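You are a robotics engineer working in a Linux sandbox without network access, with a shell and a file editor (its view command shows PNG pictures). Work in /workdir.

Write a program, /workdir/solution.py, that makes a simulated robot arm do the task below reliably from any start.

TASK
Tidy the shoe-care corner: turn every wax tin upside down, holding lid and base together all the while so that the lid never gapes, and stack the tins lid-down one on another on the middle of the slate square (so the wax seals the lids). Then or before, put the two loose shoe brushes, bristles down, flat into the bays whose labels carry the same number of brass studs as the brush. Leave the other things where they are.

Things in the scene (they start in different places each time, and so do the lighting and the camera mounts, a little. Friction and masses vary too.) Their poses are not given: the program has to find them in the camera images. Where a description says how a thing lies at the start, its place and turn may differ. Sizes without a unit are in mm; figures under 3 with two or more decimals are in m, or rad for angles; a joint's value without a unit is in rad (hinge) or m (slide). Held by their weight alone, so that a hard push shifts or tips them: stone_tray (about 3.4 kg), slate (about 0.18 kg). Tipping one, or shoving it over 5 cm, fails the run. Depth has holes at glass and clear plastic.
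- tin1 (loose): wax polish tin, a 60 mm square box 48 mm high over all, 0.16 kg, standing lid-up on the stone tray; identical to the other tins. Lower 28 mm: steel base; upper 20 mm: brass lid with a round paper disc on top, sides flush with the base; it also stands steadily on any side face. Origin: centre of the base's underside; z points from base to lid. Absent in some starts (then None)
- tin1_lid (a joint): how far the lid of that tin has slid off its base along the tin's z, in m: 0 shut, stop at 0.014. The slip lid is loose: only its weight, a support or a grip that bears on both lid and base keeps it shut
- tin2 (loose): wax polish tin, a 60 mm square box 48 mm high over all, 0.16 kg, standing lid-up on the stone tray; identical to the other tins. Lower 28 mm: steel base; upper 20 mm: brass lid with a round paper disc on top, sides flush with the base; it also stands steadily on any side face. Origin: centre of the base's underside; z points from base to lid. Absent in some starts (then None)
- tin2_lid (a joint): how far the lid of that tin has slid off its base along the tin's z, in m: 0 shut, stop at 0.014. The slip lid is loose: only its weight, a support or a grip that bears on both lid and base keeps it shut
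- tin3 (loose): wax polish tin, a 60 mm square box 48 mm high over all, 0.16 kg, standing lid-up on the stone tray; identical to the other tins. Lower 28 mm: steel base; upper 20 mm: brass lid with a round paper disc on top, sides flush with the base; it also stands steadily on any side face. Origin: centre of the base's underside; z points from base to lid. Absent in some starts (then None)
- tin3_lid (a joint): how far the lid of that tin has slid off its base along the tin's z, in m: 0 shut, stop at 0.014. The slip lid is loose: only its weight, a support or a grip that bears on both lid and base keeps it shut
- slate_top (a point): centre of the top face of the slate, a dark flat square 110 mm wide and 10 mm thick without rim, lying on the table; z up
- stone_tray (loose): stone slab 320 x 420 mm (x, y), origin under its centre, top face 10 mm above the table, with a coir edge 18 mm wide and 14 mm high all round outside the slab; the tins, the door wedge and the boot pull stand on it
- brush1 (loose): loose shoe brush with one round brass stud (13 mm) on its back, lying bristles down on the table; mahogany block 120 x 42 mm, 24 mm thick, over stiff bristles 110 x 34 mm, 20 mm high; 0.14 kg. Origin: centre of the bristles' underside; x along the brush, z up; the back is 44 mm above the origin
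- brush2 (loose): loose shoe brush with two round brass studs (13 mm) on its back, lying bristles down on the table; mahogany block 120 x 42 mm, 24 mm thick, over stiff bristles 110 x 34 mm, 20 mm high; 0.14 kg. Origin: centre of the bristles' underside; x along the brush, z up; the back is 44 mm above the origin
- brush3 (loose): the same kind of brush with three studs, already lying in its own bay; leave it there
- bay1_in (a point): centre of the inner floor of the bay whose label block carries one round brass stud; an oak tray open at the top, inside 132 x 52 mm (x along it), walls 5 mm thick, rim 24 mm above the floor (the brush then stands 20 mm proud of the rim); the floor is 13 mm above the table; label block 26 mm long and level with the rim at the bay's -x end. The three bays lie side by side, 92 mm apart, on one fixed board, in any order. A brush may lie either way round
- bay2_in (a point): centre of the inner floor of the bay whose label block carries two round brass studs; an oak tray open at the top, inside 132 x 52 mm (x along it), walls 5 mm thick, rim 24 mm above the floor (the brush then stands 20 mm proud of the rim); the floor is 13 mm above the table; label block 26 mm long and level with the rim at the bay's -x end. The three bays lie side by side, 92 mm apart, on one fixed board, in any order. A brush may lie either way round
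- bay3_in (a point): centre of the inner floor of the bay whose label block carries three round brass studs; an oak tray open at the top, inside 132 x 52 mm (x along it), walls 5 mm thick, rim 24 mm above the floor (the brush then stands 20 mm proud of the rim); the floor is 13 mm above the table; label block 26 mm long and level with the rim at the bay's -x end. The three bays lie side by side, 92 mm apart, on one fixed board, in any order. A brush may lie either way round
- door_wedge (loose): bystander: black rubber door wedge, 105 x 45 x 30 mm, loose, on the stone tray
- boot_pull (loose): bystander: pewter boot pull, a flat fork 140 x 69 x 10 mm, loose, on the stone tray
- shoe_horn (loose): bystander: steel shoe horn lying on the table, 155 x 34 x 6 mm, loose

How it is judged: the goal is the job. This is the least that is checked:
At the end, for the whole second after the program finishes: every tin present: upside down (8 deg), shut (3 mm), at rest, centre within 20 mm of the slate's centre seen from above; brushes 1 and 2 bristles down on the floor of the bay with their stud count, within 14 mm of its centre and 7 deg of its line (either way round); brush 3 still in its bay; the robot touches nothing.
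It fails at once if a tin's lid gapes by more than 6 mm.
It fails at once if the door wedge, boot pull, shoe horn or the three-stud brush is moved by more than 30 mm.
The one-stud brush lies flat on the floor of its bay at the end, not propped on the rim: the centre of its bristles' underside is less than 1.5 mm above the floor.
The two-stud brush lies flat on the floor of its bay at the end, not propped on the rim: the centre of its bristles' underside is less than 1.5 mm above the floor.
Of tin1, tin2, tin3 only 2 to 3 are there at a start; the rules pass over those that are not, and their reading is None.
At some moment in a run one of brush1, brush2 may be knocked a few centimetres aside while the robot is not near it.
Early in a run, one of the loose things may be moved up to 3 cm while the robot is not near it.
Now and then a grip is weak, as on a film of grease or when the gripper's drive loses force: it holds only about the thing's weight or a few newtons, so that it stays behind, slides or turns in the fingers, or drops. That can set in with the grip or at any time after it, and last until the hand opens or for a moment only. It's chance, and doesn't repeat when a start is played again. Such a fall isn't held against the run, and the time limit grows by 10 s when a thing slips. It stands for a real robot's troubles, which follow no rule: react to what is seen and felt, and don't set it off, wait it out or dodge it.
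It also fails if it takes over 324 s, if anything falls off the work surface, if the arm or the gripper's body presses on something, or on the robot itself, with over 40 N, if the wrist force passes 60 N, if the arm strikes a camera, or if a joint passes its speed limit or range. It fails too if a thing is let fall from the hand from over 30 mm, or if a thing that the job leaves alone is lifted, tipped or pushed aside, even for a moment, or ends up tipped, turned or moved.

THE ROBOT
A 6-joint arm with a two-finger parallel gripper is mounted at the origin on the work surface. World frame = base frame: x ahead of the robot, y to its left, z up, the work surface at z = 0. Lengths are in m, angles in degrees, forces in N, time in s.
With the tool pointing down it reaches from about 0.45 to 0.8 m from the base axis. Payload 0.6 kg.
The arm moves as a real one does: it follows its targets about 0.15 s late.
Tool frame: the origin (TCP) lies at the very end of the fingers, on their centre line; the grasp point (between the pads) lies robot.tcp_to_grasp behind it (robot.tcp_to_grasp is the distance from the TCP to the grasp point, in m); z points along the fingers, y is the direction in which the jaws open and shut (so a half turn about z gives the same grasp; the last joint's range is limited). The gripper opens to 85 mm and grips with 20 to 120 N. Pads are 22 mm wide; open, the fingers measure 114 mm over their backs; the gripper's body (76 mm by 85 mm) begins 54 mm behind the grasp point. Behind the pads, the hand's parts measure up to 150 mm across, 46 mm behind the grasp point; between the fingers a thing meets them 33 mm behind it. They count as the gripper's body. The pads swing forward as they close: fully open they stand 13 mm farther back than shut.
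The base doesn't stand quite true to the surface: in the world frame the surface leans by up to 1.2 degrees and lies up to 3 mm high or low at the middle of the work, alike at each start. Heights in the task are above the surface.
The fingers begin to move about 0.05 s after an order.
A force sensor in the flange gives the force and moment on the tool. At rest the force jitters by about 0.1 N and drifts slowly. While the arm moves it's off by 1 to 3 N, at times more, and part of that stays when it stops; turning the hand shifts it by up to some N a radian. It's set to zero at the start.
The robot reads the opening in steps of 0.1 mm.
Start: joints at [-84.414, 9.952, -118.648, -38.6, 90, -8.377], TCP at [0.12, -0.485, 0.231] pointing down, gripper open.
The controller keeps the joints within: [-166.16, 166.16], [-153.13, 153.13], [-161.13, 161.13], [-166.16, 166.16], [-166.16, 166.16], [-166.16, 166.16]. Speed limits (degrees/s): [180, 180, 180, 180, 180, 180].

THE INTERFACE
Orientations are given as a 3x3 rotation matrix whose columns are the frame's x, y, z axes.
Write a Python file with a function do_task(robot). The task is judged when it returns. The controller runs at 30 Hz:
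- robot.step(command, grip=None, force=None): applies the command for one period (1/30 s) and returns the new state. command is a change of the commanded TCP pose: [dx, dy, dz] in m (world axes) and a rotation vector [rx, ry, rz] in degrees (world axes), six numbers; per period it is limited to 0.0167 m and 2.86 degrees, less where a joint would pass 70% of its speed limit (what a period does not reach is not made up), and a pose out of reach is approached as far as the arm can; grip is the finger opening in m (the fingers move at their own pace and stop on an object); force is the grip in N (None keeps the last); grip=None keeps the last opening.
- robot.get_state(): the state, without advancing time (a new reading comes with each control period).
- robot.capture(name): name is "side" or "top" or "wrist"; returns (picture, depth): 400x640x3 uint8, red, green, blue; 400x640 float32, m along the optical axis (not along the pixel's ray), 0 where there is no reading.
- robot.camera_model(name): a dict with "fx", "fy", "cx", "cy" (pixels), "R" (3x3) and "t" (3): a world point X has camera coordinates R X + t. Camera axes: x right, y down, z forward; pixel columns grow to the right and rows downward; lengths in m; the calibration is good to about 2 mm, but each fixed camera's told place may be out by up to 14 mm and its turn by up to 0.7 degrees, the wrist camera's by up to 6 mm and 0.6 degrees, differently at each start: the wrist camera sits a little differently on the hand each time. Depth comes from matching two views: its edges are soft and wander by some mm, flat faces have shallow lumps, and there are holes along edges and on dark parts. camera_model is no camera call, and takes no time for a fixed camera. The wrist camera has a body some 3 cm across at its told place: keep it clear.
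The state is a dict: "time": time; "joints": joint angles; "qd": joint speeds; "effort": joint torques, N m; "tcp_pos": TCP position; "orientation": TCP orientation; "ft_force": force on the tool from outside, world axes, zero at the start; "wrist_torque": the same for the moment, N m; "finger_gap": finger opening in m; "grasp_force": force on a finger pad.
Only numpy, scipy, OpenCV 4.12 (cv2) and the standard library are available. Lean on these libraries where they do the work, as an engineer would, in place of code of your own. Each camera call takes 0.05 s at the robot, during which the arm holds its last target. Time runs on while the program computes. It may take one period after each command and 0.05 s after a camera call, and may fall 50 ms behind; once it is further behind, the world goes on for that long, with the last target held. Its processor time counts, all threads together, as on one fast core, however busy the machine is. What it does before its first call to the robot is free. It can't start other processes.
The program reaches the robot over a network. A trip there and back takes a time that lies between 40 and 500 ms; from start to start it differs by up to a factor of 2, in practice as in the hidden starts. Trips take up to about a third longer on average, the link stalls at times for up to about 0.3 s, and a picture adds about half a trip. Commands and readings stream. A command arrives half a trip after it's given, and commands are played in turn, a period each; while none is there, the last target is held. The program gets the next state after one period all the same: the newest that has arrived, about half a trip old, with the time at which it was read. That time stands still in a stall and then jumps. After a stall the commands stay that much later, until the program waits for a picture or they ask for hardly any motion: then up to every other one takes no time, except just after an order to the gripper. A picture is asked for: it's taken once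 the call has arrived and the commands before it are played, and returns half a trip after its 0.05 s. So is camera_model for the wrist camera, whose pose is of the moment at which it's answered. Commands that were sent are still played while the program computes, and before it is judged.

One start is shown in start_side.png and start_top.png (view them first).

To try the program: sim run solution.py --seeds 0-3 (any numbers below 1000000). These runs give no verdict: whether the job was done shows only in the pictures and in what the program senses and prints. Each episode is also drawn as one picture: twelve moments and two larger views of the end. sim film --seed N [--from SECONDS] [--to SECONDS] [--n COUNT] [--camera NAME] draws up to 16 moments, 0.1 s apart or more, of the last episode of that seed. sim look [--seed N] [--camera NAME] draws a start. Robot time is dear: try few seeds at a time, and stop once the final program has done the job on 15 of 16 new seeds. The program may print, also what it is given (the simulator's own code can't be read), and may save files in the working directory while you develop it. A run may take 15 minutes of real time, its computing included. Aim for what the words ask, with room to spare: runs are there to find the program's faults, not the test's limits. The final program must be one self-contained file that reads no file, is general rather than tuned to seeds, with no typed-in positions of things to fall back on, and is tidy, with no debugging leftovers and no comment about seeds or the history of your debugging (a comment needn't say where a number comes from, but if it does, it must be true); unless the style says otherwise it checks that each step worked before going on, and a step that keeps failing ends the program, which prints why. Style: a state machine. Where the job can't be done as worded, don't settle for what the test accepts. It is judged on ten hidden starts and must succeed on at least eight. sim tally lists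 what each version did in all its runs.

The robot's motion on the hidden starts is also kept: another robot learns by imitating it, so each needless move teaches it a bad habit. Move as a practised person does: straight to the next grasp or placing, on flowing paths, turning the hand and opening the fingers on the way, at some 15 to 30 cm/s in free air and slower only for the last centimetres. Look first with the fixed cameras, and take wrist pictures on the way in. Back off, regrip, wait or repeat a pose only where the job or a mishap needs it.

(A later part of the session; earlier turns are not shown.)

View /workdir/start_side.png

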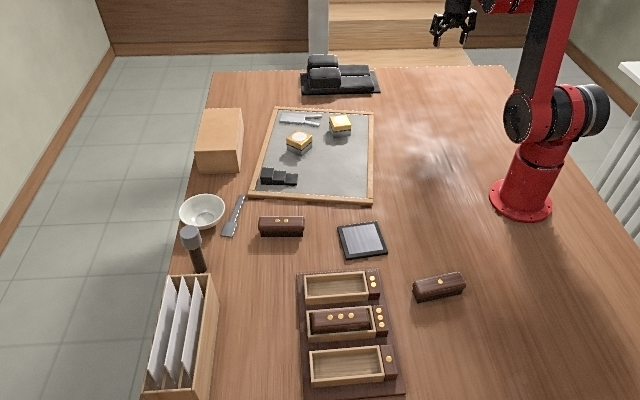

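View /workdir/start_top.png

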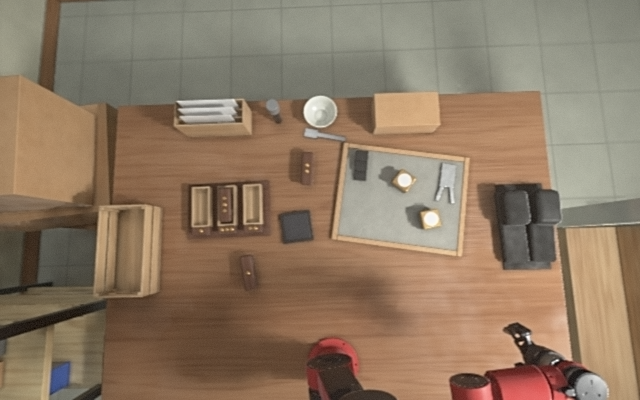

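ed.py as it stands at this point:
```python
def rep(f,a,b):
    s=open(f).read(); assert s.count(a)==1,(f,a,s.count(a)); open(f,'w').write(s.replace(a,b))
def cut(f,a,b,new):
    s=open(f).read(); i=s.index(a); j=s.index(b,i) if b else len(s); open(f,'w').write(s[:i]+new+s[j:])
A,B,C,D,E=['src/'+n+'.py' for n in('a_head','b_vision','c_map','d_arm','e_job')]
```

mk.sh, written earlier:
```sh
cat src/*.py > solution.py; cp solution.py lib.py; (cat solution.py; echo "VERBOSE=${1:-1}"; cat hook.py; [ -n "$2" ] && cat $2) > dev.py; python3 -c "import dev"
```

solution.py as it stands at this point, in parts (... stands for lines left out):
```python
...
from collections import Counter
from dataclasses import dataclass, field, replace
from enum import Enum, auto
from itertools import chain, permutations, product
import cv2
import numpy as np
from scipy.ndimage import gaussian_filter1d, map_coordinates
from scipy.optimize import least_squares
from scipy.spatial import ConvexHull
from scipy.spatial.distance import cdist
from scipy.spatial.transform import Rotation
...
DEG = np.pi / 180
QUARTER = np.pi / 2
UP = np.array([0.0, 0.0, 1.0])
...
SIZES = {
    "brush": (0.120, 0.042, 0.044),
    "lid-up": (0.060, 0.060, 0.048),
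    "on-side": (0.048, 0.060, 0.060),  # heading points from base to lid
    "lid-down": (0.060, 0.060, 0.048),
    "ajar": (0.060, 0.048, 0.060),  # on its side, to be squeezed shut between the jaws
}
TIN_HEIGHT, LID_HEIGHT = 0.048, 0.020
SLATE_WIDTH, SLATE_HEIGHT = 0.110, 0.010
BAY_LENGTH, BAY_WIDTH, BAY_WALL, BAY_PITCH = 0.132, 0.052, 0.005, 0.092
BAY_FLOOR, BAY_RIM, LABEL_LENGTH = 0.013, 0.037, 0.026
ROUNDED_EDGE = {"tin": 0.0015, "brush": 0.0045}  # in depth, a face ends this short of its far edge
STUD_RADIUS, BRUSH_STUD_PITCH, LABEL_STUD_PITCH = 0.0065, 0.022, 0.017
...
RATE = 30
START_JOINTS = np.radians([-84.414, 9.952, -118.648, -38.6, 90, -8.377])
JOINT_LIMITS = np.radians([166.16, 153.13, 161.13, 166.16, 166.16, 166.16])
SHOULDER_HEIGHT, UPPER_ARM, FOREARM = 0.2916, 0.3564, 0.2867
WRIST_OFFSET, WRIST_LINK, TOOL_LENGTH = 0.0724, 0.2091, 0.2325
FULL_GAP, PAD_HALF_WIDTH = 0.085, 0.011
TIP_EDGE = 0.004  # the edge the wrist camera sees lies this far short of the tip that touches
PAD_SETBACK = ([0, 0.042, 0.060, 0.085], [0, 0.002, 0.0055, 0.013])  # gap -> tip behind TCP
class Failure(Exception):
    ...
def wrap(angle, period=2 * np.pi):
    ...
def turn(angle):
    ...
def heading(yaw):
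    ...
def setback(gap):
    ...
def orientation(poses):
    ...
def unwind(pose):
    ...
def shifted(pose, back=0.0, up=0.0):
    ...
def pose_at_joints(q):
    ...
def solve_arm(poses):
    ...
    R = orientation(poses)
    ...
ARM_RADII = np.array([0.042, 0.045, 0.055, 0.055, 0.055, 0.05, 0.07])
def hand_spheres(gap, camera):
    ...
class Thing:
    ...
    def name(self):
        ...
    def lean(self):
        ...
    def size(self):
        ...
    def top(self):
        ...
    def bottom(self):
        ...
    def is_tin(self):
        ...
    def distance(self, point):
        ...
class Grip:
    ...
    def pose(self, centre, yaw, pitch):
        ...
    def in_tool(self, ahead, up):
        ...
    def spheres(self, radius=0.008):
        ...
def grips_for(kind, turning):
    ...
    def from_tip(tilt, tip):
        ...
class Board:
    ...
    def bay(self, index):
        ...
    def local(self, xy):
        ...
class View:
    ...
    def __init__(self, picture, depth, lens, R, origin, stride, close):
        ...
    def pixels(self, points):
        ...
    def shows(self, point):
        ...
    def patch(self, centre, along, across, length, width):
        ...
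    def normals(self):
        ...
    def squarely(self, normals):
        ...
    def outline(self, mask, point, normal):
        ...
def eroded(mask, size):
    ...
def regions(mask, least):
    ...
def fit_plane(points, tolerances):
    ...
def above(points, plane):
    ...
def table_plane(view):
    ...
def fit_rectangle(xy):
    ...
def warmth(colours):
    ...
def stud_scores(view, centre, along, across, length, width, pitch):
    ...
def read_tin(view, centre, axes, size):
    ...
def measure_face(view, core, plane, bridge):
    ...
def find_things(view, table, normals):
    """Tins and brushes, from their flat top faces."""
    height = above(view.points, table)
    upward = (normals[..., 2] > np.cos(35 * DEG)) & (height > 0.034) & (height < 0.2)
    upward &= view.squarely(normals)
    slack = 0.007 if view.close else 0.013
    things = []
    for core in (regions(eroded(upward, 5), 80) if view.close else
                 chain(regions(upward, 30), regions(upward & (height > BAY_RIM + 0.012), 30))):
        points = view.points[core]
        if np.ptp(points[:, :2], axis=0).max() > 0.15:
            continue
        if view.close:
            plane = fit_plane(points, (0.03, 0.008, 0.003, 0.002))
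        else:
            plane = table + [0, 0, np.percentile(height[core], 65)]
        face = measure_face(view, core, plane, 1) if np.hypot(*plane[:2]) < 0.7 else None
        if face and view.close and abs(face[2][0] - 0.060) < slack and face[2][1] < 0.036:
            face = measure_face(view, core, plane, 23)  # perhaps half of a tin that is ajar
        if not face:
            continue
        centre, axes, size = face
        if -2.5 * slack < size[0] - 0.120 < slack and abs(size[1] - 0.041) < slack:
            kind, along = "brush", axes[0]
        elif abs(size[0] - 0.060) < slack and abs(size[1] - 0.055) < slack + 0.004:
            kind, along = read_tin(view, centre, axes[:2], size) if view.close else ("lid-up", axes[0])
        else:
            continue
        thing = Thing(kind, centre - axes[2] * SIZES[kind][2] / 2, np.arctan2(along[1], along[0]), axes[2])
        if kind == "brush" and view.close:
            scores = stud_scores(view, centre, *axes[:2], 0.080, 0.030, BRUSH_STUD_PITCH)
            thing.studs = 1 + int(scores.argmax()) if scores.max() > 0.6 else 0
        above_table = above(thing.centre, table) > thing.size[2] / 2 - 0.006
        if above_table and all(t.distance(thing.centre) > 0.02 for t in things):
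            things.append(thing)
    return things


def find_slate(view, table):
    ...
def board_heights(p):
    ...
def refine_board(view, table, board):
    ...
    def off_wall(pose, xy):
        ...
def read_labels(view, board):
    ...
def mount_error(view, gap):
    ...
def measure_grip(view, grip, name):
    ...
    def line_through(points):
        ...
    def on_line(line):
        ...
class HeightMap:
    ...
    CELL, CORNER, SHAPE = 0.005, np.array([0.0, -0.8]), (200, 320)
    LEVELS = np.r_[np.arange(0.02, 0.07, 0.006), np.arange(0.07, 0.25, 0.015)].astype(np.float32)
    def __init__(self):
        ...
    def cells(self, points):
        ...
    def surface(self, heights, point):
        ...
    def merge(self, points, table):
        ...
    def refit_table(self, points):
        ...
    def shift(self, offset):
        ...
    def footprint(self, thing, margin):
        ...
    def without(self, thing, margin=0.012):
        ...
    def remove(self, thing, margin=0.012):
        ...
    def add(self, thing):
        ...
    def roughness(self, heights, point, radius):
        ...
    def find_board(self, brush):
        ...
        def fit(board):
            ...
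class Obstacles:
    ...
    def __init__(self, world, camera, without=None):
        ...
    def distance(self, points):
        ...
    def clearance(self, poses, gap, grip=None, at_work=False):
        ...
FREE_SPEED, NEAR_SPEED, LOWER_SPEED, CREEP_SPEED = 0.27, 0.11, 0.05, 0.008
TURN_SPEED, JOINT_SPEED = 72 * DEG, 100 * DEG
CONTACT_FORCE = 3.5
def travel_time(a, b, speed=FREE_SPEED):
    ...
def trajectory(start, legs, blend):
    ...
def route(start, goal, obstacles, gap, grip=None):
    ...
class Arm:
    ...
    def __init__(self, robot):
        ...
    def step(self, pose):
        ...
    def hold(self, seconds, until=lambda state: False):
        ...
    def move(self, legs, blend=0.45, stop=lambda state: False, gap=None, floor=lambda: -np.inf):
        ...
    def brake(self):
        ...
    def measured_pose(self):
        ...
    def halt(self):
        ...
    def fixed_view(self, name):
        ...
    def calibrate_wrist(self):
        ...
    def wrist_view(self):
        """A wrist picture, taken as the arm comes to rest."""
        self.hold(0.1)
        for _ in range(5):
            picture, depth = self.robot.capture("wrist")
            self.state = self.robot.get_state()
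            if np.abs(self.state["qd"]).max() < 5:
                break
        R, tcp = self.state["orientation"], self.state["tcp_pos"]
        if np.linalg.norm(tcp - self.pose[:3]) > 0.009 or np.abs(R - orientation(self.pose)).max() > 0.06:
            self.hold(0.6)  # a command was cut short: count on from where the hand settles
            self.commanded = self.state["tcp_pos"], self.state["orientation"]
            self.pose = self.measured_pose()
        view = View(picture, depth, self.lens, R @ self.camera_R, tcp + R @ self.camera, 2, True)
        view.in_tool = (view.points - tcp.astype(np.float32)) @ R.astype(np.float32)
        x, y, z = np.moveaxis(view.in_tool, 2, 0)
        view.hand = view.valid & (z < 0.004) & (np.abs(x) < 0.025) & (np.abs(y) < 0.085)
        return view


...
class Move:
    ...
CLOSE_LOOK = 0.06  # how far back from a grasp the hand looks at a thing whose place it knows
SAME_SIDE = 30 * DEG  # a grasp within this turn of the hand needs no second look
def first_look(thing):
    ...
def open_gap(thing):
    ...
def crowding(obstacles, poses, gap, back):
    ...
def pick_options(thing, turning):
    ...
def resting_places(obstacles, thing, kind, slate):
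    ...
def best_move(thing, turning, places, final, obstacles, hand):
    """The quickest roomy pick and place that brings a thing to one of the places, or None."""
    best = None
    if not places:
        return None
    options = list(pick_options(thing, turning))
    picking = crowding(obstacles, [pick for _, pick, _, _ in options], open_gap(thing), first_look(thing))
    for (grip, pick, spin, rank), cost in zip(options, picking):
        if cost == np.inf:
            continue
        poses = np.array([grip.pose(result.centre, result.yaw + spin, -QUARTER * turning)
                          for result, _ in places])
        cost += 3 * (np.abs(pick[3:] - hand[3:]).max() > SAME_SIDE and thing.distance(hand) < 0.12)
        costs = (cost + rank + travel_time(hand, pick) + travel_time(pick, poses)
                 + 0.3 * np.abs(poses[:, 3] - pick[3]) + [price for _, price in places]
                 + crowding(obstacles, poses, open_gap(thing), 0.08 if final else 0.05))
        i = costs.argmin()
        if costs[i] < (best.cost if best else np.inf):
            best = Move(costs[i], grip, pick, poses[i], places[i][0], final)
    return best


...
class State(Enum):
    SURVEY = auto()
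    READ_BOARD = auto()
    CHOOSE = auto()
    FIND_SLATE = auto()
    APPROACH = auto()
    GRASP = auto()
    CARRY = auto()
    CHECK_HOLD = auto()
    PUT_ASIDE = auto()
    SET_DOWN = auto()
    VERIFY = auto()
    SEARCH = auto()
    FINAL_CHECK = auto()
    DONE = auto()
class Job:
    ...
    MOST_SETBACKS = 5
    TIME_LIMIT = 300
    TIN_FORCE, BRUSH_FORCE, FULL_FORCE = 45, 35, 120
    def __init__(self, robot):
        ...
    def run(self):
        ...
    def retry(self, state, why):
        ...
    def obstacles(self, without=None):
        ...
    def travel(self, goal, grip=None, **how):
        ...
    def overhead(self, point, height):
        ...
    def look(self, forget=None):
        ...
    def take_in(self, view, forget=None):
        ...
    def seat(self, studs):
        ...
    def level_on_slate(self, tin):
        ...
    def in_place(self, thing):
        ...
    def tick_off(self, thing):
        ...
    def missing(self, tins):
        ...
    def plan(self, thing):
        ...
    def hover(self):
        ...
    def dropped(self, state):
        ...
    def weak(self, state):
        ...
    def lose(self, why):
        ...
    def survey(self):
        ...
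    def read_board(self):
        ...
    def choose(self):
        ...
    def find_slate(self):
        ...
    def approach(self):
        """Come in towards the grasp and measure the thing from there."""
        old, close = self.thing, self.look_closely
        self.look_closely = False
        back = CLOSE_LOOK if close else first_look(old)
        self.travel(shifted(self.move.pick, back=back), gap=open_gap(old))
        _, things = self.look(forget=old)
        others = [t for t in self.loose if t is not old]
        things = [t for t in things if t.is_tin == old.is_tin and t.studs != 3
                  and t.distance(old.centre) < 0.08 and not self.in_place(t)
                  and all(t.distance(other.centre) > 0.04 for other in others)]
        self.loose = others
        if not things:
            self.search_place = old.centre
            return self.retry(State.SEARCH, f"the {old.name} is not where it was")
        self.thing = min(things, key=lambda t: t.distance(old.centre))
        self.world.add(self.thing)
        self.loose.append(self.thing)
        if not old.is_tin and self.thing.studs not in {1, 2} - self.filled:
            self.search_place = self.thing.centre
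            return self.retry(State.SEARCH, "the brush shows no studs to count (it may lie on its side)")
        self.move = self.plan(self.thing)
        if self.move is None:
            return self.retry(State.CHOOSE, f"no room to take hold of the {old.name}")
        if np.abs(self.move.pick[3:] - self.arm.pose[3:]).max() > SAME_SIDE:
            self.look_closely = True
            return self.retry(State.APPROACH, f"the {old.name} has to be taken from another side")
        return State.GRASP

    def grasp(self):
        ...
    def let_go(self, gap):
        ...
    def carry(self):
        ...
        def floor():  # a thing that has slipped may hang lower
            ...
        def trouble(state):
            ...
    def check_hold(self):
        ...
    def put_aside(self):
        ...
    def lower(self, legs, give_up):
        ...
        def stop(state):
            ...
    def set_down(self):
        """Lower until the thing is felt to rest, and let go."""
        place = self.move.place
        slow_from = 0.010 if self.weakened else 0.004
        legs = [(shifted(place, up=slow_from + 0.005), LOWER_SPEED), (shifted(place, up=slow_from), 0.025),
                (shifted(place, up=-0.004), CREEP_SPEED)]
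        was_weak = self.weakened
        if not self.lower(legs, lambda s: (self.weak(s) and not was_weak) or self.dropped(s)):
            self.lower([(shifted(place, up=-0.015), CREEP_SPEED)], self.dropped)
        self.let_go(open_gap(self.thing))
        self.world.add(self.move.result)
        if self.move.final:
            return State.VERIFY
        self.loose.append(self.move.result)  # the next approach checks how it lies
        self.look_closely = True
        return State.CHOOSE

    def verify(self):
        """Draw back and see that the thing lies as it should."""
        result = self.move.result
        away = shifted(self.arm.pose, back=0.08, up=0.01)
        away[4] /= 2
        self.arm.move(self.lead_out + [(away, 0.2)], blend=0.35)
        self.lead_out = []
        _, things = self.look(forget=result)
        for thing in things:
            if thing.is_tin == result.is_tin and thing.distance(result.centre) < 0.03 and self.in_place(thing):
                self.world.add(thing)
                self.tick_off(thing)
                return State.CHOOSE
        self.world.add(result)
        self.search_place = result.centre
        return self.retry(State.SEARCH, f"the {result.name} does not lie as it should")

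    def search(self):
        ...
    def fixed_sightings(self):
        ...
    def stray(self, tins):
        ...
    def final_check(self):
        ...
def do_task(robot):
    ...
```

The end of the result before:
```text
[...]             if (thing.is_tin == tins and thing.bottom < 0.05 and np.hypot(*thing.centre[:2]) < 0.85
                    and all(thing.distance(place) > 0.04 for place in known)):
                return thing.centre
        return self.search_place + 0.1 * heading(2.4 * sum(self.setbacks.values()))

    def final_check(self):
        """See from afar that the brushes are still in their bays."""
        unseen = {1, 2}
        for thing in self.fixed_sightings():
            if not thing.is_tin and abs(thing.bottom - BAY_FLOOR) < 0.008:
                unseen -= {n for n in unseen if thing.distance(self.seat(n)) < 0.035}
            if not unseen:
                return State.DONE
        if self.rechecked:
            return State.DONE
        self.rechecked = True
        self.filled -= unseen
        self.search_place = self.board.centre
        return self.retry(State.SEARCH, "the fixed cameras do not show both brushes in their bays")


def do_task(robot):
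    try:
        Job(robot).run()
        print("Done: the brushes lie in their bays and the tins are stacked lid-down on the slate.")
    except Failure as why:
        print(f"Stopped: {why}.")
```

```bash
cd /workdir && sed -n 208,213p src/b_vision.py && sed -n 128,136p src/d_arm.py && cat > p15.py <<'EOF'
from ed import *
rep(B,"        thing = Thing(kind, centre - axes[2] * SIZES[kind][2] / 2, np.arctan2(along[1], along[0]), axes[2])",
"        thing = Thing(kind, centre - axes[2] * SIZES[kind][2] / 2,\n                      np.arctan2(along[1], along[0]), axes[2])")
rep(D,"        if np.linalg.norm(tcp - self.pose[:3]) > 0.009 or np.abs(R - orientation(self.pose)).max() > 0.06:",
"        if (np.linalg.norm(tcp - self.pose[:3]) > 0.009\n                or np.abs(R - orientation(self.pose)).max() > 0.06):")
rep(E,"    picking = crowding(obstacles, [pick for _, pick, _, _ in options], open_gap(thing), first_look(thing))",
"    picking = crowding(obstacles, [pick for _, pick, _, _ in options],\n                       open_gap(thing), first_look(thing))")
rep(E,'"the brush shows no studs to count (it may lie on its side)"','"the brush shows no studs (it may lie on its side)"')
rep(E,"""LOWER_SPEED), (shifted(place, up=slow_from), 0.025),
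                (shifted(place, up=-0.004), CREEP_SPEED)]""","""LOWER_SPEED),
                (shifted(place, up=slow_from), 0.025), (shifted(place, up=-0.004), CREEP_SPEED)]""")
rep(E,"            if thing.is_tin == result.is_tin and thing.distance(result.centre) < 0.03 and self.in_place(thing):",
"            if (thing.is_tin == result.is_tin and thing.distance(result.centre) < 0.03\n                    and self.in_place(thing)):")
EOF
python3 p15.py && sh mk.sh 0 && awk 'length>104' solution.py | wc -l; sim run solution.py --seeds 100-107 2>&1 | tail -80
```

```text
            kind, along = read_tin(view, centre, axes[:2], size) if view.close else ("lid-up", axes[0])
        else:
            continue
        thing = Thing(kind, centre - axes[2] * SIZES[kind][2] / 2, np.arctan2(along[1], along[0]), axes[2])
        if kind == "brush" and view.close:
            scores = stud_scores(view, centre, *axes[:2], 0.080, 0.030, BRUSH_STUD_PITCH)
            self.state = self.robot.get_state()
            if np.abs(self.state["qd"]).max() < 5:
                break
        R, tcp = self.state["orientation"], self.state["tcp_pos"]
        if np.linalg.norm(tcp - self.pose[:3]) > 0.009 or np.abs(R - orientation(self.pose)).max() > 0.06:
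            self.hold(0.6)  # a command was cut short: count on from where the hand settles
            self.commanded = self.state["tcp_pos"], self.state["orientation"]
            self.pose = self.measured_pose()
        view = View(picture, depth, self.lens, R @ self.camera_R, tcp + R @ self.camera, 2, True)
0
seed 100: ran (77.98 s, 0.79 s of it while the program computed)
  peaks (forces smoothed over 0.04 s; joint_speed as a share of its limit): {'wrist_N': 8.7, 'joint_speed': 0.55}
  printed:
    42.6 s: the grip on the tin gave way at the lift
    52.5 s: the grip on the tin gave way at the lift
    Done: the brushes lie in their bays and the tins are stacked lid-down on the slate.
seed 101: ran (57.94 s, 0.67 s of it while the program computed)
  peaks (forces smoothed over 0.04 s; joint_speed as a share of its limit): {'wrist_N': 8.38, 'joint_speed': 0.55}
  printed:
    Done: the brushes lie in their bays and the tins are stacked lid-down on the slate.
seed 102: ran (57.53 s, 0.66 s of it while the program computed)
  peaks (forces smoothed over 0.04 s; joint_speed as a share of its limit): {'wrist_N': 14.57, 'joint_speed': 0.56}
  printed:
    Done: the brushes lie in their bays and the tins are stacked lid-down on the slate.
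seed 103: ran (58.33 s, 0.63 s of it while the program computed)
  peaks (forces smoothed over 0.04 s; joint_speed as a share of its limit): {'wrist_N': 9.51, 'joint_speed': 0.56}
  printed:
    49.8 s: the grip on the tin gave way at the lift
    Done: the brushes lie in their bays and the tins are stacked lid-down on the slate.
seed 104: ran (69.23 s, 0.61 s of it while the program computed)
  peaks (forces smoothed over 0.04 s; joint_speed as a share of its limit): {'wrist_N': 10.63, 'joint_speed': 0.56}
  printed:
    8.3 s: the grip on the brush gave way at the lift
    37.8 s: the grip on the tin weakened as it began to turn
    Done: the brushes lie in their bays and the tins are stacked lid-down on the slate.
seed 105: ran (75.1 s, 0.87 s of it while the program computed)
  peaks (forces smoothed over 0.04 s; joint_speed as a share of its limit): {'wrist_N': 9.78, 'joint_speed': 0.56}
  printed:
    Done: the brushes lie in their bays and the tins are stacked lid-down on the slate.
seed 106: ran (25.21 s, 0.42 s of it while the program computed)
  peaks (forces smoothed over 0.04 s; joint_speed as a share of its limit): {'wrist_N': 6.28, 'joint_speed': 0.34}
  printed:
    Stopped: no free way to [ 0.34 -0.22  0.08].
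seed 107: ran (61.82 s, 0.68 s of it while the program computed)
  peaks (forces smoothed over 0.04 s; joint_speed as a share of its limit): {'wrist_N': 9.94, 'joint_speed': 0.56}
  printed:
    15.8 s: the grip on the brush gave way at the lift
    18.4 s: the grip on the brush gave way at the lift
    Done: the brushes lie in their bays and the tins are stacked lid-down on the slate.
seed 100 drawn, picture: /workdir/pics/film_67_100.png
seed 101 drawn, picture: /workdir/pics/film_67_101.png
seed 102 drawn, picture: /workdir/pics/film_67_102.png
seed 103 drawn, picture: /workdir/pics/film_67_103.png
seed 104 drawn, picture: /workdir/pics/film_67_104.png
seed 105 drawn, picture: /workdir/pics/film_67_105.png
seed 106 drawn, picture: /workdir/pics/film_67_106.png
seed 107 drawn, picture: /workdir/pics/film_67_107.png
8 run
```

View /workdir/pics/film_67_106.png

```bash
cd /workdir && cat src/a_head.py src/c_map.py
```

```bash
cd /workdir && cat src/d_arm.py hook.py
```

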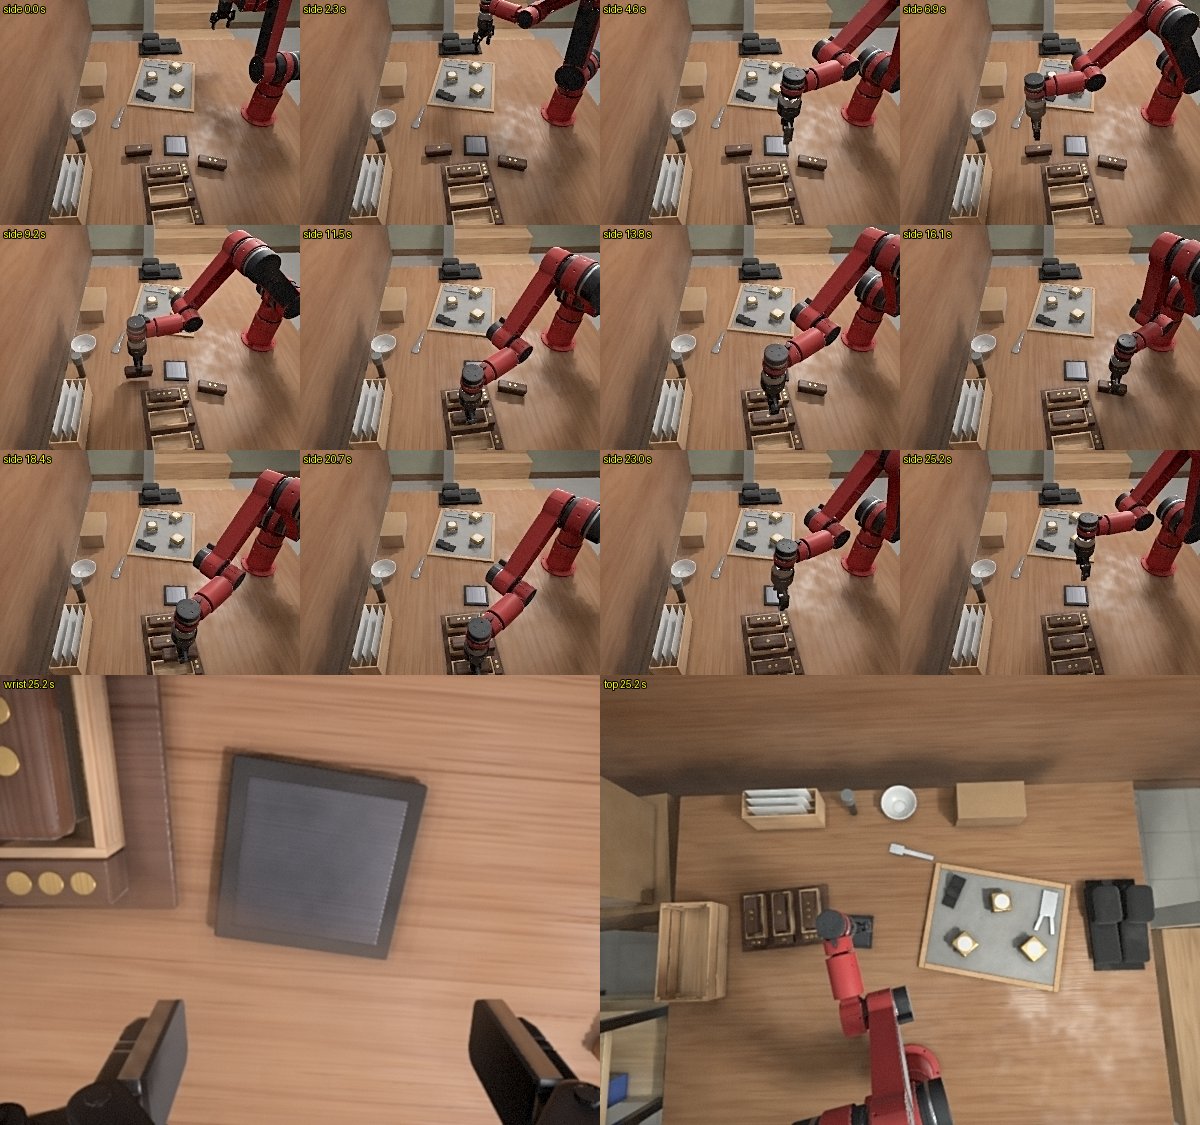

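```text
"""Tidy the shoe-care corner: brushes into their bays, wax tins lid-down on the slate.

The brushes go first, while there is no stack for the hand to work around.  A tin is
turned over in two quarter turns about the jaws' axis and rests on a side face between
them; in both grips the pads lie across the seam, so they bear on lid and base.

The jaws' axis stays level throughout, so a hand pose is five numbers: x, y, z of the TCP,
a heading, and a tilt (positive: fingers point along the heading, camera uppermost).
Units are m, rad, N and s.
"""
from collections import Counter
from dataclasses import dataclass, field, replace
from enum import Enum, auto
from itertools import chain, permutations, product

import cv2
import numpy as np
from scipy.ndimage import gaussian_filter1d, map_coordinates
from scipy.optimize import least_squares
from scipy.spatial import ConvexHull
from scipy.spatial.distance import cdist
from scipy.spatial.transform import Rotation

cv2.setNumThreads(1)
DEG = np.pi / 180
QUARTER = np.pi / 2
UP = np.array([0.0, 0.0, 1.0])

# Things, as (length along the heading, width between the jaws, height).
SIZES = {
    "brush": (0.120, 0.042, 0.044),
    "lid-up": (0.060, 0.060, 0.048),
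    "on-side": (0.048, 0.060, 0.060),  # heading points from base to lid
    "lid-down": (0.060, 0.060, 0.048),
    "ajar": (0.060, 0.048, 0.060),  # on its side, to be squeezed shut between the jaws
}
TIN_HEIGHT, LID_HEIGHT = 0.048, 0.020
SLATE_WIDTH, SLATE_HEIGHT = 0.110, 0.010
BAY_LENGTH, BAY_WIDTH, BAY_WALL, BAY_PITCH = 0.132, 0.052, 0.005, 0.092
BAY_FLOOR, BAY_RIM, LABEL_LENGTH = 0.013, 0.037, 0.026
ROUNDED_EDGE = {"tin": 0.0015, "brush": 0.0045}  # in depth, a face ends this short of its far edge
STUD_RADIUS, BRUSH_STUD_PITCH, LABEL_STUD_PITCH = 0.0065, 0.022, 0.017

# Robot.
RATE = 30
START_JOINTS = np.radians([-84.414, 9.952, -118.648, -38.6, 90, -8.377])
JOINT_LIMITS = np.radians([166.16, 153.13, 161.13, 166.16, 166.16, 166.16])
SHOULDER_HEIGHT, UPPER_ARM, FOREARM = 0.2916, 0.3564, 0.2867
WRIST_OFFSET, WRIST_LINK, TOOL_LENGTH = 0.0724, 0.2091, 0.2325
FULL_GAP, PAD_HALF_WIDTH = 0.085, 0.011
TIP_EDGE = 0.004  # the edge the wrist camera sees lies this far short of the tip that touches
PAD_SETBACK = ([0, 0.042, 0.060, 0.085], [0, 0.002, 0.0055, 0.013])  # gap -> tip behind TCP


class Failure(Exception):
    """The job cannot go on."""


def wrap(angle, period=2 * np.pi):
    return (angle + period / 2) % period - period / 2


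def turn(angle):
    """2-D rotation matrix."""
    c, s = np.cos(angle), np.sin(angle)
    return np.array([[c, -s], [s, c]])


def heading(yaw):
    return np.array([np.cos(yaw), np.sin(yaw), 0.0])


def setback(gap):
    return np.interp(gap, *PAD_SETBACK)


# ------------------------------------------------------------------ kinematics

def orientation(poses):
    """Rotation matrices of hand poses."""
    poses = np.asarray(poses)
    cy, sy = np.cos(poses[..., 3]), np.sin(poses[..., 3])
    ct, st = np.cos(poses[..., 4]), np.sin(poses[..., 4])
    rows = [[cy * ct, sy, cy * st], [sy * ct, -cy, sy * st], [st, 0 * st, -ct]]
    return np.moveaxis(np.array(rows), (0, 1), (-2, -1))


def unwind(pose):
    """The pose with its heading within a half turn of straight outward, as the wrist needs."""
    pose = np.array(pose, float)
    azimuth = np.arctan2(pose[1], pose[0])
    pose[3] = azimuth + wrap(pose[3] - azimuth)
    return pose


def shifted(pose, back=0.0, up=0.0):
    """The pose drawn back along the fingers and raised."""
    pose = np.array(pose, float)
    pose[:3] -= back * orientation(pose)[:, 2]
    pose[2] += up
    return pose


def pose_at_joints(q):
    """Hand pose for joint angles at which the fingers point straight down."""
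    reach = UPPER_ARM * np.sin(q[1]) + FOREARM * np.sin(q[1] - q[2]) + WRIST_LINK
    z = SHOULDER_HEIGHT + UPPER_ARM * np.cos(q[1]) + FOREARM * np.cos(q[1] - q[2]) - TOOL_LENGTH
    return np.r_[turn(q[0]) @ [reach, WRIST_OFFSET], z, q[0] - q[5], 0.0]


def solve_arm(poses):
    """Elbow-up inverse kinematics: the joints, the angle to spare before a joint limit, a
    singularity or the arm itself is in the way (negative beyond), and points along the arm."""
    R = orientation(poses)
    wrist = poses[:, :3] - TOOL_LENGTH * R[:, :, 2]
    radius = np.maximum(np.hypot(wrist[:, 0], wrist[:, 1]), 2 * WRIST_OFFSET)
    q1 = np.arctan2(wrist[:, 1], wrist[:, 0]) - np.arcsin(WRIST_OFFSET / radius)
    out = np.c_[np.cos(q1), np.sin(q1), 0 * q1]
    side = np.c_[-np.sin(q1), np.cos(q1), 0 * q1]
    up = np.array([0.0, 0.0, 1.0])
    q5 = np.arccos(np.clip(-(R[:, :, 2] * side).sum(1), -1, 1))
    pitch = np.arctan2(-R[:, 2, 2], (R[:, :, 2] * out).sum(1))
    link = np.sin(pitch)[:, None] * out + np.cos(pitch)[:, None] * up
    joint4 = wrist - WRIST_LINK * link
    reach, rise = (joint4 * out).sum(1), joint4[:, 2] - SHOULDER_HEIGHT
    span = np.hypot(reach, rise)
    bend = np.arccos(np.clip(
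        (span**2 - UPPER_ARM**2 - FOREARM**2) / (2 * UPPER_ARM * FOREARM), -1, 1))
    q2 = np.arctan2(reach, rise) - np.arctan2(FOREARM * np.sin(bend),
                                              UPPER_ARM + FOREARM * np.cos(bend))
    q6 = np.arctan2(-(R[:, :, 0] * np.cross(link, R[:, :, 2])).sum(1), (R[:, :, 0] * link).sum(1))
    joints = np.c_[q1, q2, -bend, pitch - q2 - bend, q5, q6]
    spare = np.min([(JOINT_LIMITS - np.abs(joints)).min(1) - 3 * DEG, 150 * DEG - np.abs(joints[:, 3]),
                    bend - 15 * DEG, np.arcsin(np.sin(q5)) - 15 * DEG,
                    (np.minimum(reach + 0.02, span) - 0.15) / FOREARM], axis=0)
    elbow = np.sin(q2)[:, None] * UPPER_ARM * out
    elbow[:, 2] = SHOULDER_HEIGHT + UPPER_ARM * np.cos(q2)
    forearm_end = joint4 - WRIST_OFFSET * side
    points = np.stack([wrist - 0.07 * link, wrist - 0.14 * link, joint4, forearm_end,
                       forearm_end - 0.05 * side, 0.7 * forearm_end + 0.3 * elbow, elbow], 1)
    return joints, spare, points


ARM_RADII = np.array([0.042, 0.045, 0.055, 0.055, 0.055, 0.05, 0.07])


def hand_spheres(gap, camera):
    """Spheres (x, y, z, radius in the tool frame) that stand in for the hand."""
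    half, tip = gap / 2, -setback(gap)
    spheres = [(*camera, 0.024)]
    for s in (-1, 1):
        for x in (-0.005, 0.005):
            spheres += [(x, s * (half + 0.006), tip - 0.006, 0.007),
                        (x, s * (half + 0.007), tip - 0.022, 0.008)]
        spheres += [(0, s * (half + 0.012), tip - 0.040, 0.016),
                    (0, s * (half + 0.016), -0.068, 0.019), (0, s * 0.045, -0.092, 0.022)]
        spheres += [(x, s * 0.024, -0.091, 0.021) for x in (-0.02, 0.02)]
    spheres += [(0, 0, z, 0.046) for z in (-0.125, -0.16, -0.195, -0.23, -0.265)]
    return np.array(spheres)


# ---------------------------------------------------------------------- things

@dataclass(eq=False)
class Thing:
    """A tin or a brush, as a box; normal is that of its top face."""
    kind: str
    centre: np.ndarray
    yaw: float
    normal: np.ndarray = field(default_factory=UP.copy)
    studs: int = 0

    @property
    def name(self):
        return "tin" if self.is_tin else "brush"

    @property
    def lean(self):
        return np.arccos(self.normal[2])

    @property
    def size(self):
        return np.array(SIZES[self.kind])

    @property
    def top(self):
        return self.centre[2] + self.size[2] / 2

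    @property
    def bottom(self):
        return self.centre[2] - self.size[2] / 2

    @property
    def is_tin(self):
        return self.kind != "brush"

    def distance(self, point):
        return np.linalg.norm(self.centre[:2] - point[:2])


@dataclass
class Grip:
    """How the hand sits on a thing: its tilt, and the TCP (ahead, up) from the thing's centre."""
    size: np.ndarray
    tilt: float
    offset: np.ndarray

    def pose(self, centre, yaw, pitch):
        """The hand pose that goes with a pose of the thing."""
        ahead, up = turn(pitch) @ self.offset
        return unwind([*(centre + ahead * heading(yaw) + [0, 0, up]), yaw, self.tilt + pitch])

    def in_tool(self, ahead, up):
        """A point of the thing's section as (x, -z) in the tool frame."""
        return turn(-self.tilt) @ (np.array([ahead, up]) - self.offset)

    def spheres(self, radius=0.008):
        """Spheres in the tool frame along the held thing's edges."""
        a, b, c = self.size / 2 - 0.8 * radius
        section = [self.in_tool(u, w) for u in np.linspace(-a, a, 3 + 2 * (a > 0.04))
                   for w in (-c, c)]
        return np.array([(x, y, -z, radius) for x, z in section for y in (-b, b)])


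def grips_for(kind, turning):
    """The grips, best first, for giving a tin a quarter turn or for carrying a thing as it lies."""
    size = np.array(SIZES[kind])
    length, width, height = size

    def from_tip(tilt, tip):
        return Grip(size, tilt, tip + setback(width) * turn(tilt) @ [0, -1])

    if kind == "brush":
        # The finger tips stay above the bay's rim.
        return [from_tip(t, np.array([0, height / 2 - 0.016 + PAD_HALF_WIDTH * abs(np.sin(t))]))
                for t in (0.0, -15 * DEG)]
    if not turning:
        seam = length / 2 - LID_HEIGHT if kind == "on-side" else 0.0
        return [from_tip(0.0, np.array([seam, height / 2 - 0.039]))]
    grips = []
    for tilt in (55 * DEG, 45 * DEG, 35 * DEG)[:3 if kind == "lid-up" else 2]:
        # Come in over the near top edge as deep as the hand allows, and shift sideways
        # until the pads reach well across the seam, onto the half that hangs lowest.
        depth, c, s = 0.040, np.cos(tilt), np.sin(tilt)
        if kind == "lid-up":
            aside = PAD_HALF_WIDTH - (LID_HEIGHT + 0.021 - depth * c) / s
        else:
            aside = (TIN_HEIGHT - LID_HEIGHT + 0.016 - depth * s) / c - PAD_HALF_WIDTH
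        grips.append(from_tip(tilt, [-length / 2, height / 2] + turn(tilt) @ [aside, -depth]))
    return grips


@dataclass
class Board:
    """The three bays; centre is that of the middle bay's floor."""
    centre: np.ndarray
    yaw: float
    slope: tuple = (0.0, 0.0)
    labels: tuple = ()

    def bay(self, index):
        offset = (index - 1) * BAY_PITCH * heading(self.yaw + QUARTER)
        return self.centre + offset + UP * (offset[:2] @ self.slope)

    def local(self, xy):
        """Points in the frame of the nearest bay."""
        p = (xy - self.centre[:2]) @ turn(self.yaw)
        p[..., 1] -= BAY_PITCH * np.clip(np.round(p[..., 1] / BAY_PITCH), -1, 1)
        return p


# ---------------------------------------------------------------- obstacle map

class HeightMap:
    """Heights above the table, on a grid."""
    CELL, CORNER, SHAPE = 0.005, np.array([0.0, -0.8]), (200, 320)
    LEVELS = np.r_[np.arange(0.02, 0.07, 0.006), np.arange(0.07, 0.25, 0.015)].astype(np.float32)

    def __init__(self):
        self.height = np.zeros(self.SHAPE, np.float32)
        self.table = np.zeros(3)
        self.table_points = []
        self.xy = self.CORNER + self.CELL * np.moveaxis(np.indices(self.SHAPE), 0, -1)

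    def cells(self, points):
        index = np.rint((points[..., :2] - self.CORNER) / self.CELL).astype(int)
        return tuple(np.clip(index[..., k], 0, self.SHAPE[k] - 1) for k in (0, 1))

    def surface(self, heights, point):
        """World z of whatever lies at a place."""
        i, j = self.cells(point)
        around = heights[max(i - 4, 0):i + 5, max(j - 4, 0):j + 5]
        return float(np.median(around) + self.table @ [*point[:2], 1])

    def merge(self, points, table):
        """Overwrite the cells in which points were seen."""
        seen = np.full(self.SHAPE, -1, np.float32)
        np.maximum.at(seen, self.cells(points), above(points, table).astype(np.float32))
        self.height = np.where(seen > -0.02, np.maximum(seen, 0), self.height)

    def refit_table(self, points):
        """Improve the table's plane with wrist points from where the map is bare."""
        bare = cv2.dilate(cv2.blur(self.height, (5, 5)), np.ones((9, 9), np.uint8)) < 0.006
        points = points[bare[self.cells(points)] & (np.abs(above(points, self.table)) < 0.02)]
        if len(points) > 100:
            self.table_points.append(points[::len(points) // 100])
            self.table = fit_plane(np.vstack(self.table_points), (0.02, 0.005, 0.003))

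    def shift(self, offset):
        move = np.array([[1, 0, offset[1] / self.CELL], [0, 1, offset[0] / self.CELL]])
        self.height = cv2.warpAffine(self.height, move, self.SHAPE[::-1], flags=cv2.INTER_NEAREST)

    def footprint(self, thing, margin):
        p = np.abs((self.xy - thing.centre[:2]) @ turn(thing.yaw))
        return (p[..., 0] < thing.size[0] / 2 + margin) & (p[..., 1] < thing.size[1] / 2 + margin)

    def without(self, thing, margin=0.012):
        """The heights with a thing taken away."""
        floor = max(above(thing.centre, self.table) - thing.size[2] / 2, 0)
        return np.where(self.footprint(thing, margin), np.minimum(self.height, floor),
                        self.height).astype(np.float32)

    def remove(self, thing, margin=0.012):
        self.height = self.without(thing, margin)

    def add(self, thing):
        self.height[self.footprint(thing, 0.002)] = above(thing.centre, self.table) + thing.size[2] / 2

    def roughness(self, heights, point, radius):
        """Spread of the heights around a place."""
        (i, j), n = self.cells(point), round(radius / self.CELL)
        around = heights[max(i - n, 0):i + n + 1, max(j - n, 0):j + n + 1]
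        return float(np.ptp(cv2.blur(around, (3, 3))))

    def find_board(self, brush):
        """Rough pose of the bay board, given the brush that lies in one of its bays."""
        near = np.linalg.norm(self.xy - brush.centre[:2], axis=2) < 0.25
        xy, heights = self.xy[near], self.height[near]
        on_rim = np.exp(-((heights - BAY_RIM) / 0.008)**2)

        def fit(board):
            return on_rim[board_heights(board.local(xy)) == BAY_RIM].mean()

        seat = np.r_[brush.centre[:2], BAY_FLOOR]
        yaws = brush.yaw + np.radians([-4, 0, 4, 176, 180, 184])
        best = max((Board(seat + k * BAY_PITCH * heading(yaw + QUARTER), yaw)
                    for yaw in yaws for k in (-1, 0, 1)), key=fit)
        return best if fit(best) > 0.3 else None


class Obstacles:
    """Distances from the arm and the hand to everything in a height map."""

    def __init__(self, world, camera, without=None):
        self.world, self.camera = world, camera
        self.height = world.without(without) if without else world.height
        self.aside = np.dstack([
            cv2.distanceTransform((self.height < level - 0.003).astype(np.uint8), cv2.DIST_L2, 5)
            for level in world.LEVELS]).clip(0, 100) * np.float32(world.CELL)

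    def distance(self, points):
        cells = self.world.cells(points)
        z = above(points, self.world.table).astype(np.float32)
        over = np.maximum(z[..., None] - self.world.LEVELS, 0)
        return np.minimum(np.sqrt((self.aside[cells]**2 + over**2).min(-1)), z - self.height[cells])

    def clearance(self, poses, gap, grip=None, at_work=False):
        """Free space around each pose; -1 where the arm cannot take it.  At a grasp or a
        placing (at_work) the joints must have some travel to spare, and the pads, which
        have to come close to the ground, need less room than the rest."""
        poses = np.asarray(poses)
        spheres = hand_spheres(gap, self.camera)
        pads = np.flatnonzero(spheres[:, 3] < 0.01)
        if grip:
            spheres = np.vstack([spheres, grip.spheres()])
        _, spare, arm = solve_arm(poses)
        centres = poses[:, None, :3] + spheres[:, :3] @ orientation(poses).transpose(0, 2, 1)
        free = self.distance(np.concatenate([centres, arm], 1)) - np.r_[spheres[:, 3], ARM_RADII]
        if at_work:
            free[:, pads] = 0.014 + 3 * free[:, pads]
        return np.where(spare > (2 * DEG if at_work else 0), free.min(1), -1.0)
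```

```text
# ---------------------------------------------------------------------- motion

FREE_SPEED, NEAR_SPEED, LOWER_SPEED, CREEP_SPEED = 0.27, 0.11, 0.05, 0.008
TURN_SPEED, JOINT_SPEED = 72 * DEG, 100 * DEG
CONTACT_FORCE = 3.5


def travel_time(a, b, speed=FREE_SPEED):
    change = np.asarray(b) - np.asarray(a)
    return np.maximum(np.linalg.norm(change[..., :3], axis=-1) / speed,
                      np.linalg.norm(change[..., 3:], axis=-1) / TURN_SPEED)


def trajectory(start, legs, blend):
    """One pose a period through the (pose, speed) legs, with corners and ends rounded off."""
    knots = np.array([start] + [pose for pose, _ in legs])
    speeds = np.array([speed for _, speed in legs])
    joint_steps = np.abs(wrap(np.diff(solve_arm(knots)[0], axis=0))).max(1)
    durations = np.maximum(travel_time(knots[:-1], knots[1:], speeds), joint_steps / JOINT_SPEED)
    times = np.r_[0, np.cumsum(durations + 1e-6)]
    window = np.hanning(int(blend * RATE) + 2)[1:-1]
    ticks = np.arange(2 - len(window), np.ceil(times[-1] * RATE) + len(window)) / RATE
    return np.column_stack([np.convolve(np.interp(ticks, times, column), window / window.sum(), "valid")
                            for column in knots.T])


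def route(start, goal, obstacles, gap, grip=None):
    """Legs from start to goal along the lowest arch that keeps clear, or None."""
    along = np.linspace(0, 1, 25)
    line = start + along[:, None] * (goal - start)
    radii = np.hypot(line[:, 0], line[:, 1])
    least = np.minimum(np.interp(along, [0, 1], radii[[0, -1]]), 0.47)
    line[:, :2] *= np.maximum(least / radii, 1)[:, None]  # pass round the base
    lifts = np.r_[np.arange(0, 0.05, 0.007), np.arange(0.05, 0.2, 0.015)]
    poses = line[:, None] + lifts[:, None] * [0, 0, 1, 0, 0]
    free = obstacles.clearance(poses.reshape(-1, 5), gap, grip).reshape(poses.shape[:2])
    # Near its ends the path need not be roomier than the ends themselves.
    length = travel_time(start, goal) * FREE_SPEED
    wanted = np.minimum(free[0, 0] + 0.15 * length * along, free[-1, 0] + 0.15 * length * (1 - along))
    enough = free >= np.clip(wanted - 0.005, 0.003, 0.018 if grip else 0.025)[:, None]
    if not enough[1:-1].any(1).all():
        return None
    needed = np.r_[0, lifts[enough[1:-1].argmax(1)], 0]
    hull = ConvexHull(np.r_[np.c_[along, needed], [[0.5, -1]]]).vertices
    hull = np.sort(hull[hull < len(along)])
    line[:, 2] += np.interp(along, along[hull], needed[hull])
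    return [(pose, FREE_SPEED) for pose in line[1:]] if solve_arm(line[1:])[1].min() > 0 else None


class Arm:
    """The robot, commanded in hand poses."""

    def __init__(self, robot):
        self.robot = robot
        self.pose = pose_at_joints(START_JOINTS)
        self.commanded = self.pose[:3], orientation(self.pose)
        self.velocity = np.zeros(5)  # of the commanded pose, per period
        self.gap, self.force = FULL_GAP, None
        self.state = robot.get_state()
        self.lens = self.camera_R = self.camera = None

    def step(self, pose):
        """One period towards a pose; what is more than a period's worth is left for the next."""
        position, R = self.commanded
        shift = pose[:3] - position
        spin = Rotation.from_matrix(orientation(pose) @ R.T).as_rotvec()
        share = 1 / max(1, np.linalg.norm(shift) / 0.012, np.linalg.norm(spin) / (2.7 * DEG))
        self.state = self.robot.step(np.r_[shift, spin / DEG] * share, grip=self.gap, force=self.force)
        self.commanded = position + share * shift, Rotation.from_rotvec(share * spin).as_matrix() @ R
        self.pose, self.velocity = np.array(pose), pose - self.pose

    def hold(self, seconds, until=lambda state: False):
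        """Keep the pose; True as soon as the condition is met."""
        for _ in range(round(seconds * RATE)):
            self.step(self.pose)
            if until(self.state):
                return True
        return False

    def move(self, legs, blend=0.45, stop=lambda state: False, gap=None, floor=lambda: -np.inf):
        """Follow the legs, setting the fingers on the way and easing up to the floor height
        if they run below it; False if the stop condition ends the move."""
        poses = trajectory(self.pose, legs, blend)
        for i, pose in enumerate(poses):
            if gap is not None and i == len(poses) // 3:
                self.gap = gap
            pose[2] = max(pose[2], min(floor(), self.pose[2] + 0.003))
            self.step(pose)
            if stop(self.state):
                return False
        return True

    def brake(self):
        """Come to rest smoothly after a move was cut short."""
        for share in np.arange(4, 0, -1):
            self.step(self.pose + self.velocity * share / (share + 1))

    def measured_pose(self):
        R = self.state["orientation"]
        yaw = self.pose[3] + wrap(np.arctan2(R[0, 1], -R[1, 1]) - self.pose[3])
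        return np.r_[self.state["tcp_pos"], yaw, np.arctan2(R[2, 0], -R[2, 2])]

    def halt(self):
        """Stay where the hand is, taking back what has been commanded beyond."""
        self.step(self.measured_pose())

    def fixed_view(self, name):
        picture, depth = self.robot.capture(name)
        model = self.robot.camera_model(name)
        return View(picture, depth, model, model["R"].T, -model["R"].T @ model["t"], 1, False)

    def calibrate_wrist(self):
        """Find the camera's true place on the hand from how it sees the fingers."""
        picture, depth = self.robot.capture("wrist")
        self.lens = self.robot.camera_model("wrist")
        self.state = self.robot.get_state()
        R = self.state["orientation"]
        self.camera_R = R.T @ self.lens["R"].T
        told = R.T @ (-self.lens["R"].T @ self.lens["t"] - self.state["tcp_pos"])
        view = View(picture, depth, self.lens, self.camera_R, told, 1, True)
        self.camera = told - mount_error(view, self.state["finger_gap"])

    def wrist_view(self):
        """A wrist picture, taken as the arm comes to rest."""
        self.hold(0.1)
        for _ in range(5):
            picture, depth = self.robot.capture("wrist")
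            self.state = self.robot.get_state()
            if np.abs(self.state["qd"]).max() < 5:
                break
        R, tcp = self.state["orientation"], self.state["tcp_pos"]
        if (np.linalg.norm(tcp - self.pose[:3]) > 0.009
                or np.abs(R - orientation(self.pose)).max() > 0.06):
            self.hold(0.6)  # a command was cut short: count on from where the hand settles
            self.commanded = self.state["tcp_pos"], self.state["orientation"]
            self.pose = self.measured_pose()
        view = View(picture, depth, self.lens, R @ self.camera_R, tcp + R @ self.camera, 2, True)
        view.in_tool = (view.points - tcp.astype(np.float32)) @ R.astype(np.float32)
        x, y, z = np.moveaxis(view.in_tool, 2, 0)
        view.hand = view.valid & (z < 0.004) & (np.abs(x) < 0.025) & (np.abs(y) < 0.085)
        return view



# ---- development harness
import pickle as _pk, time as _tm, os as _os
np.set_printoptions(precision=4,suppress=True,linewidth=200)
_real=do_task
def _ts(t): return f"{t.kind} {np.round(t.centre*1000,1)} yaw {t.yaw/DEG:.1f} lean {t.lean/DEG:.1f} s{t.studs}"
def _ps(p): return f"{np.round(p[:3]*1000,1)} {p[3]/DEG:.0f} {p[4]/DEG:.0f}"
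def do_task(robot):
    rec=dict(caps=[],log=[],ev=[]); cur={}
    class P:
        def __getattr__(s,n): return getattr(robot,n)
        def capture(s,n):
            r=robot.capture(n); rec['caps'].append((n,r,robot.get_state(),None if n=='wrist' else robot.camera_model(n),cur.get('st'))); return r
        def step(s,c,grip=None,force=None):
            if 'FAULT' in globals(): c,grip,force=FAULT(cur,c,grip,force)
            st=robot.step(c,grip=grip,force=force); rec['log'].append((cur.get('st'),cur['job'].arm.pose.copy(),st)); return st
    Job.weak0=Job.weak
    def out(*a): rec['ev'].append(' '.join(map(str,a)))
    def wrapst(n):
        f=getattr(Job,n)
        def g(j):
            cur['st']=n;cur['job']=j;cur['n']=cur.get('n',{});cur['n'][n]=cur['n'].get(n,0)+1;cur['i0']=len(rec['log']);cur['log']=rec['log'];t=j.arm.state['time'];m0=j.move;i0=len(rec['log']);c0=_tm.process_time()
            r=f(j);x=''
            L=[l[2] for l in rec['log'][i0:]]
            if n=='approach' and j.move: x=_ts(j.thing)+' | '+_ps(j.move.pick)+' -> '+_ps(j.move.place)+f' cost {j.move.cost:.1f}'
            if n=='check_hold': x=f"d {np.round((j.move.grip.offset-m0.grip.offset)*1000,1)} turn {(j.move.grip.tilt-m0.grip.tilt)/DEG:.1f}"
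            if n=='grasp': x=f"gap {j.arm.state['finger_gap']*1000:.1f} f {j.arm.state['grasp_force']:.0f} err {np.round((j.arm.state['tcp_pos']-m0.pick[:3])*1000,1)}"
            if n=='carry': x=f"gap {min(s['finger_gap'] for s in L)*1000:.1f}..{max(s['finger_gap'] for s in L)*1000:.1f} fmin {min(s['grasp_force'] for s in L):.0f} zmax {max(s['tcp_pos'][2] for s in L):.3f}"
            if n=='set_down': x=f"dz {np.round((j.arm.pose[:3]-m0.place[:3])*1000,1)} F {max(s['ft_force'][2] for s in L)-L[0]['ft_force'][2]:.1f}"
            if n=='verify' and 'seen' in cur: x=' ; '.join(_ts(t)+f' off {np.round((t.centre-m0.result.centre)*1000,1)}' for t in cur['seen'] if t.distance(m0.result.centre)<.05)
            if n=='search' and 'seen' in cur: x=' ; '.join(_ts(t) for t in cur['seen'])
            if n=='read_board': x=f"{j.board} table {j.world.table}"
            if n=='find_slate': x=f"{j.slate} table {j.world.table}"
            if n!='choose' or r!=State.APPROACH: out(f"{t:5.1f} {n} {x}")
            return r
        setattr(Job,n,g)
    for s in State:
        if s is not State.DONE: wrapst(s.name.lower())
    global find_things
    ft=find_things
    def ft2(*a):
        cur['seen']=ft(*a);return cur['seen']
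    find_things=ft2
    global route
    rt=route;routes=[]
    def rt2(a,b,o,g,gr=None):
        o.height=o.height.copy();routes.append((len(rec['log']),cur['st'],o,g,gr));return rt(a,b,o,g,gr)
    route=rt2
    try: _real(P())
    finally:
        j=cur['job'];rec['cam']=(j.arm.lens,j.arm.camera_R,j.arm.camera);rec['table']=j.world.table;rec['map']=j.world.height
        name=f"data/r{int(_tm.time()*1000)%10**8}.pk";_pk.dump(rec,open(name,'wb'));print(name)
        cl=[]
        for i,st,o,g,gr in routes:
            Q=[]
            for s_,p,s in rec['log'][i:]:
                if s_!=st: break
                R=s['orientation'];Q.append([*s['tcp_pos'],np.arctan2(R[0,1],-R[1,1]),np.arctan2(R[2,0],-R[2,2])])
            if len(Q)>24: c=o.clearance(Q[22:],g,gr);cl.append(f"{st[0]}{c.min()*1000:.0f}")
        print('clear',' '.join(cl))
        if VERBOSE: print('\n'.join(rec['ev']))
        else:
            L=rec['log'];ws=[]
            for i,(st,p,s) in enumerate(L):
                if st in('carry','check_hold','put_aside','set_down') and s['grasp_force']<.75*L[i-2][2]['grasp_force'] and L[i-2][2]['grasp_force']>30 and s['finger_gap']<L[i-2][2]['finger_gap']+.001 and (not ws or s['time']>ws[-1][0]+1) and not(st=='set_down' and any(l[0]!='set_down' for l in L[i:i+10])): ws.append((round(s['time'],1),st,round(p[2]*1000),round(p[4]/DEG)))
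            print('weak',ws)
            print('sd',[e.split('dz')[1].replace('[',' ').replace(']',' ').split()[2::2] for e in rec['ev'] if 'set_down' in e])
            print('ch',[e.split('check_hold d')[1].replace(' turn','') for e in rec['ev'] if 'check_hold' in e and '[0. 0.]' not in e])
            print('vf',[e.split('off')[1] for e in rec['ev'] if 'verify' in e and 'off' in e])
```

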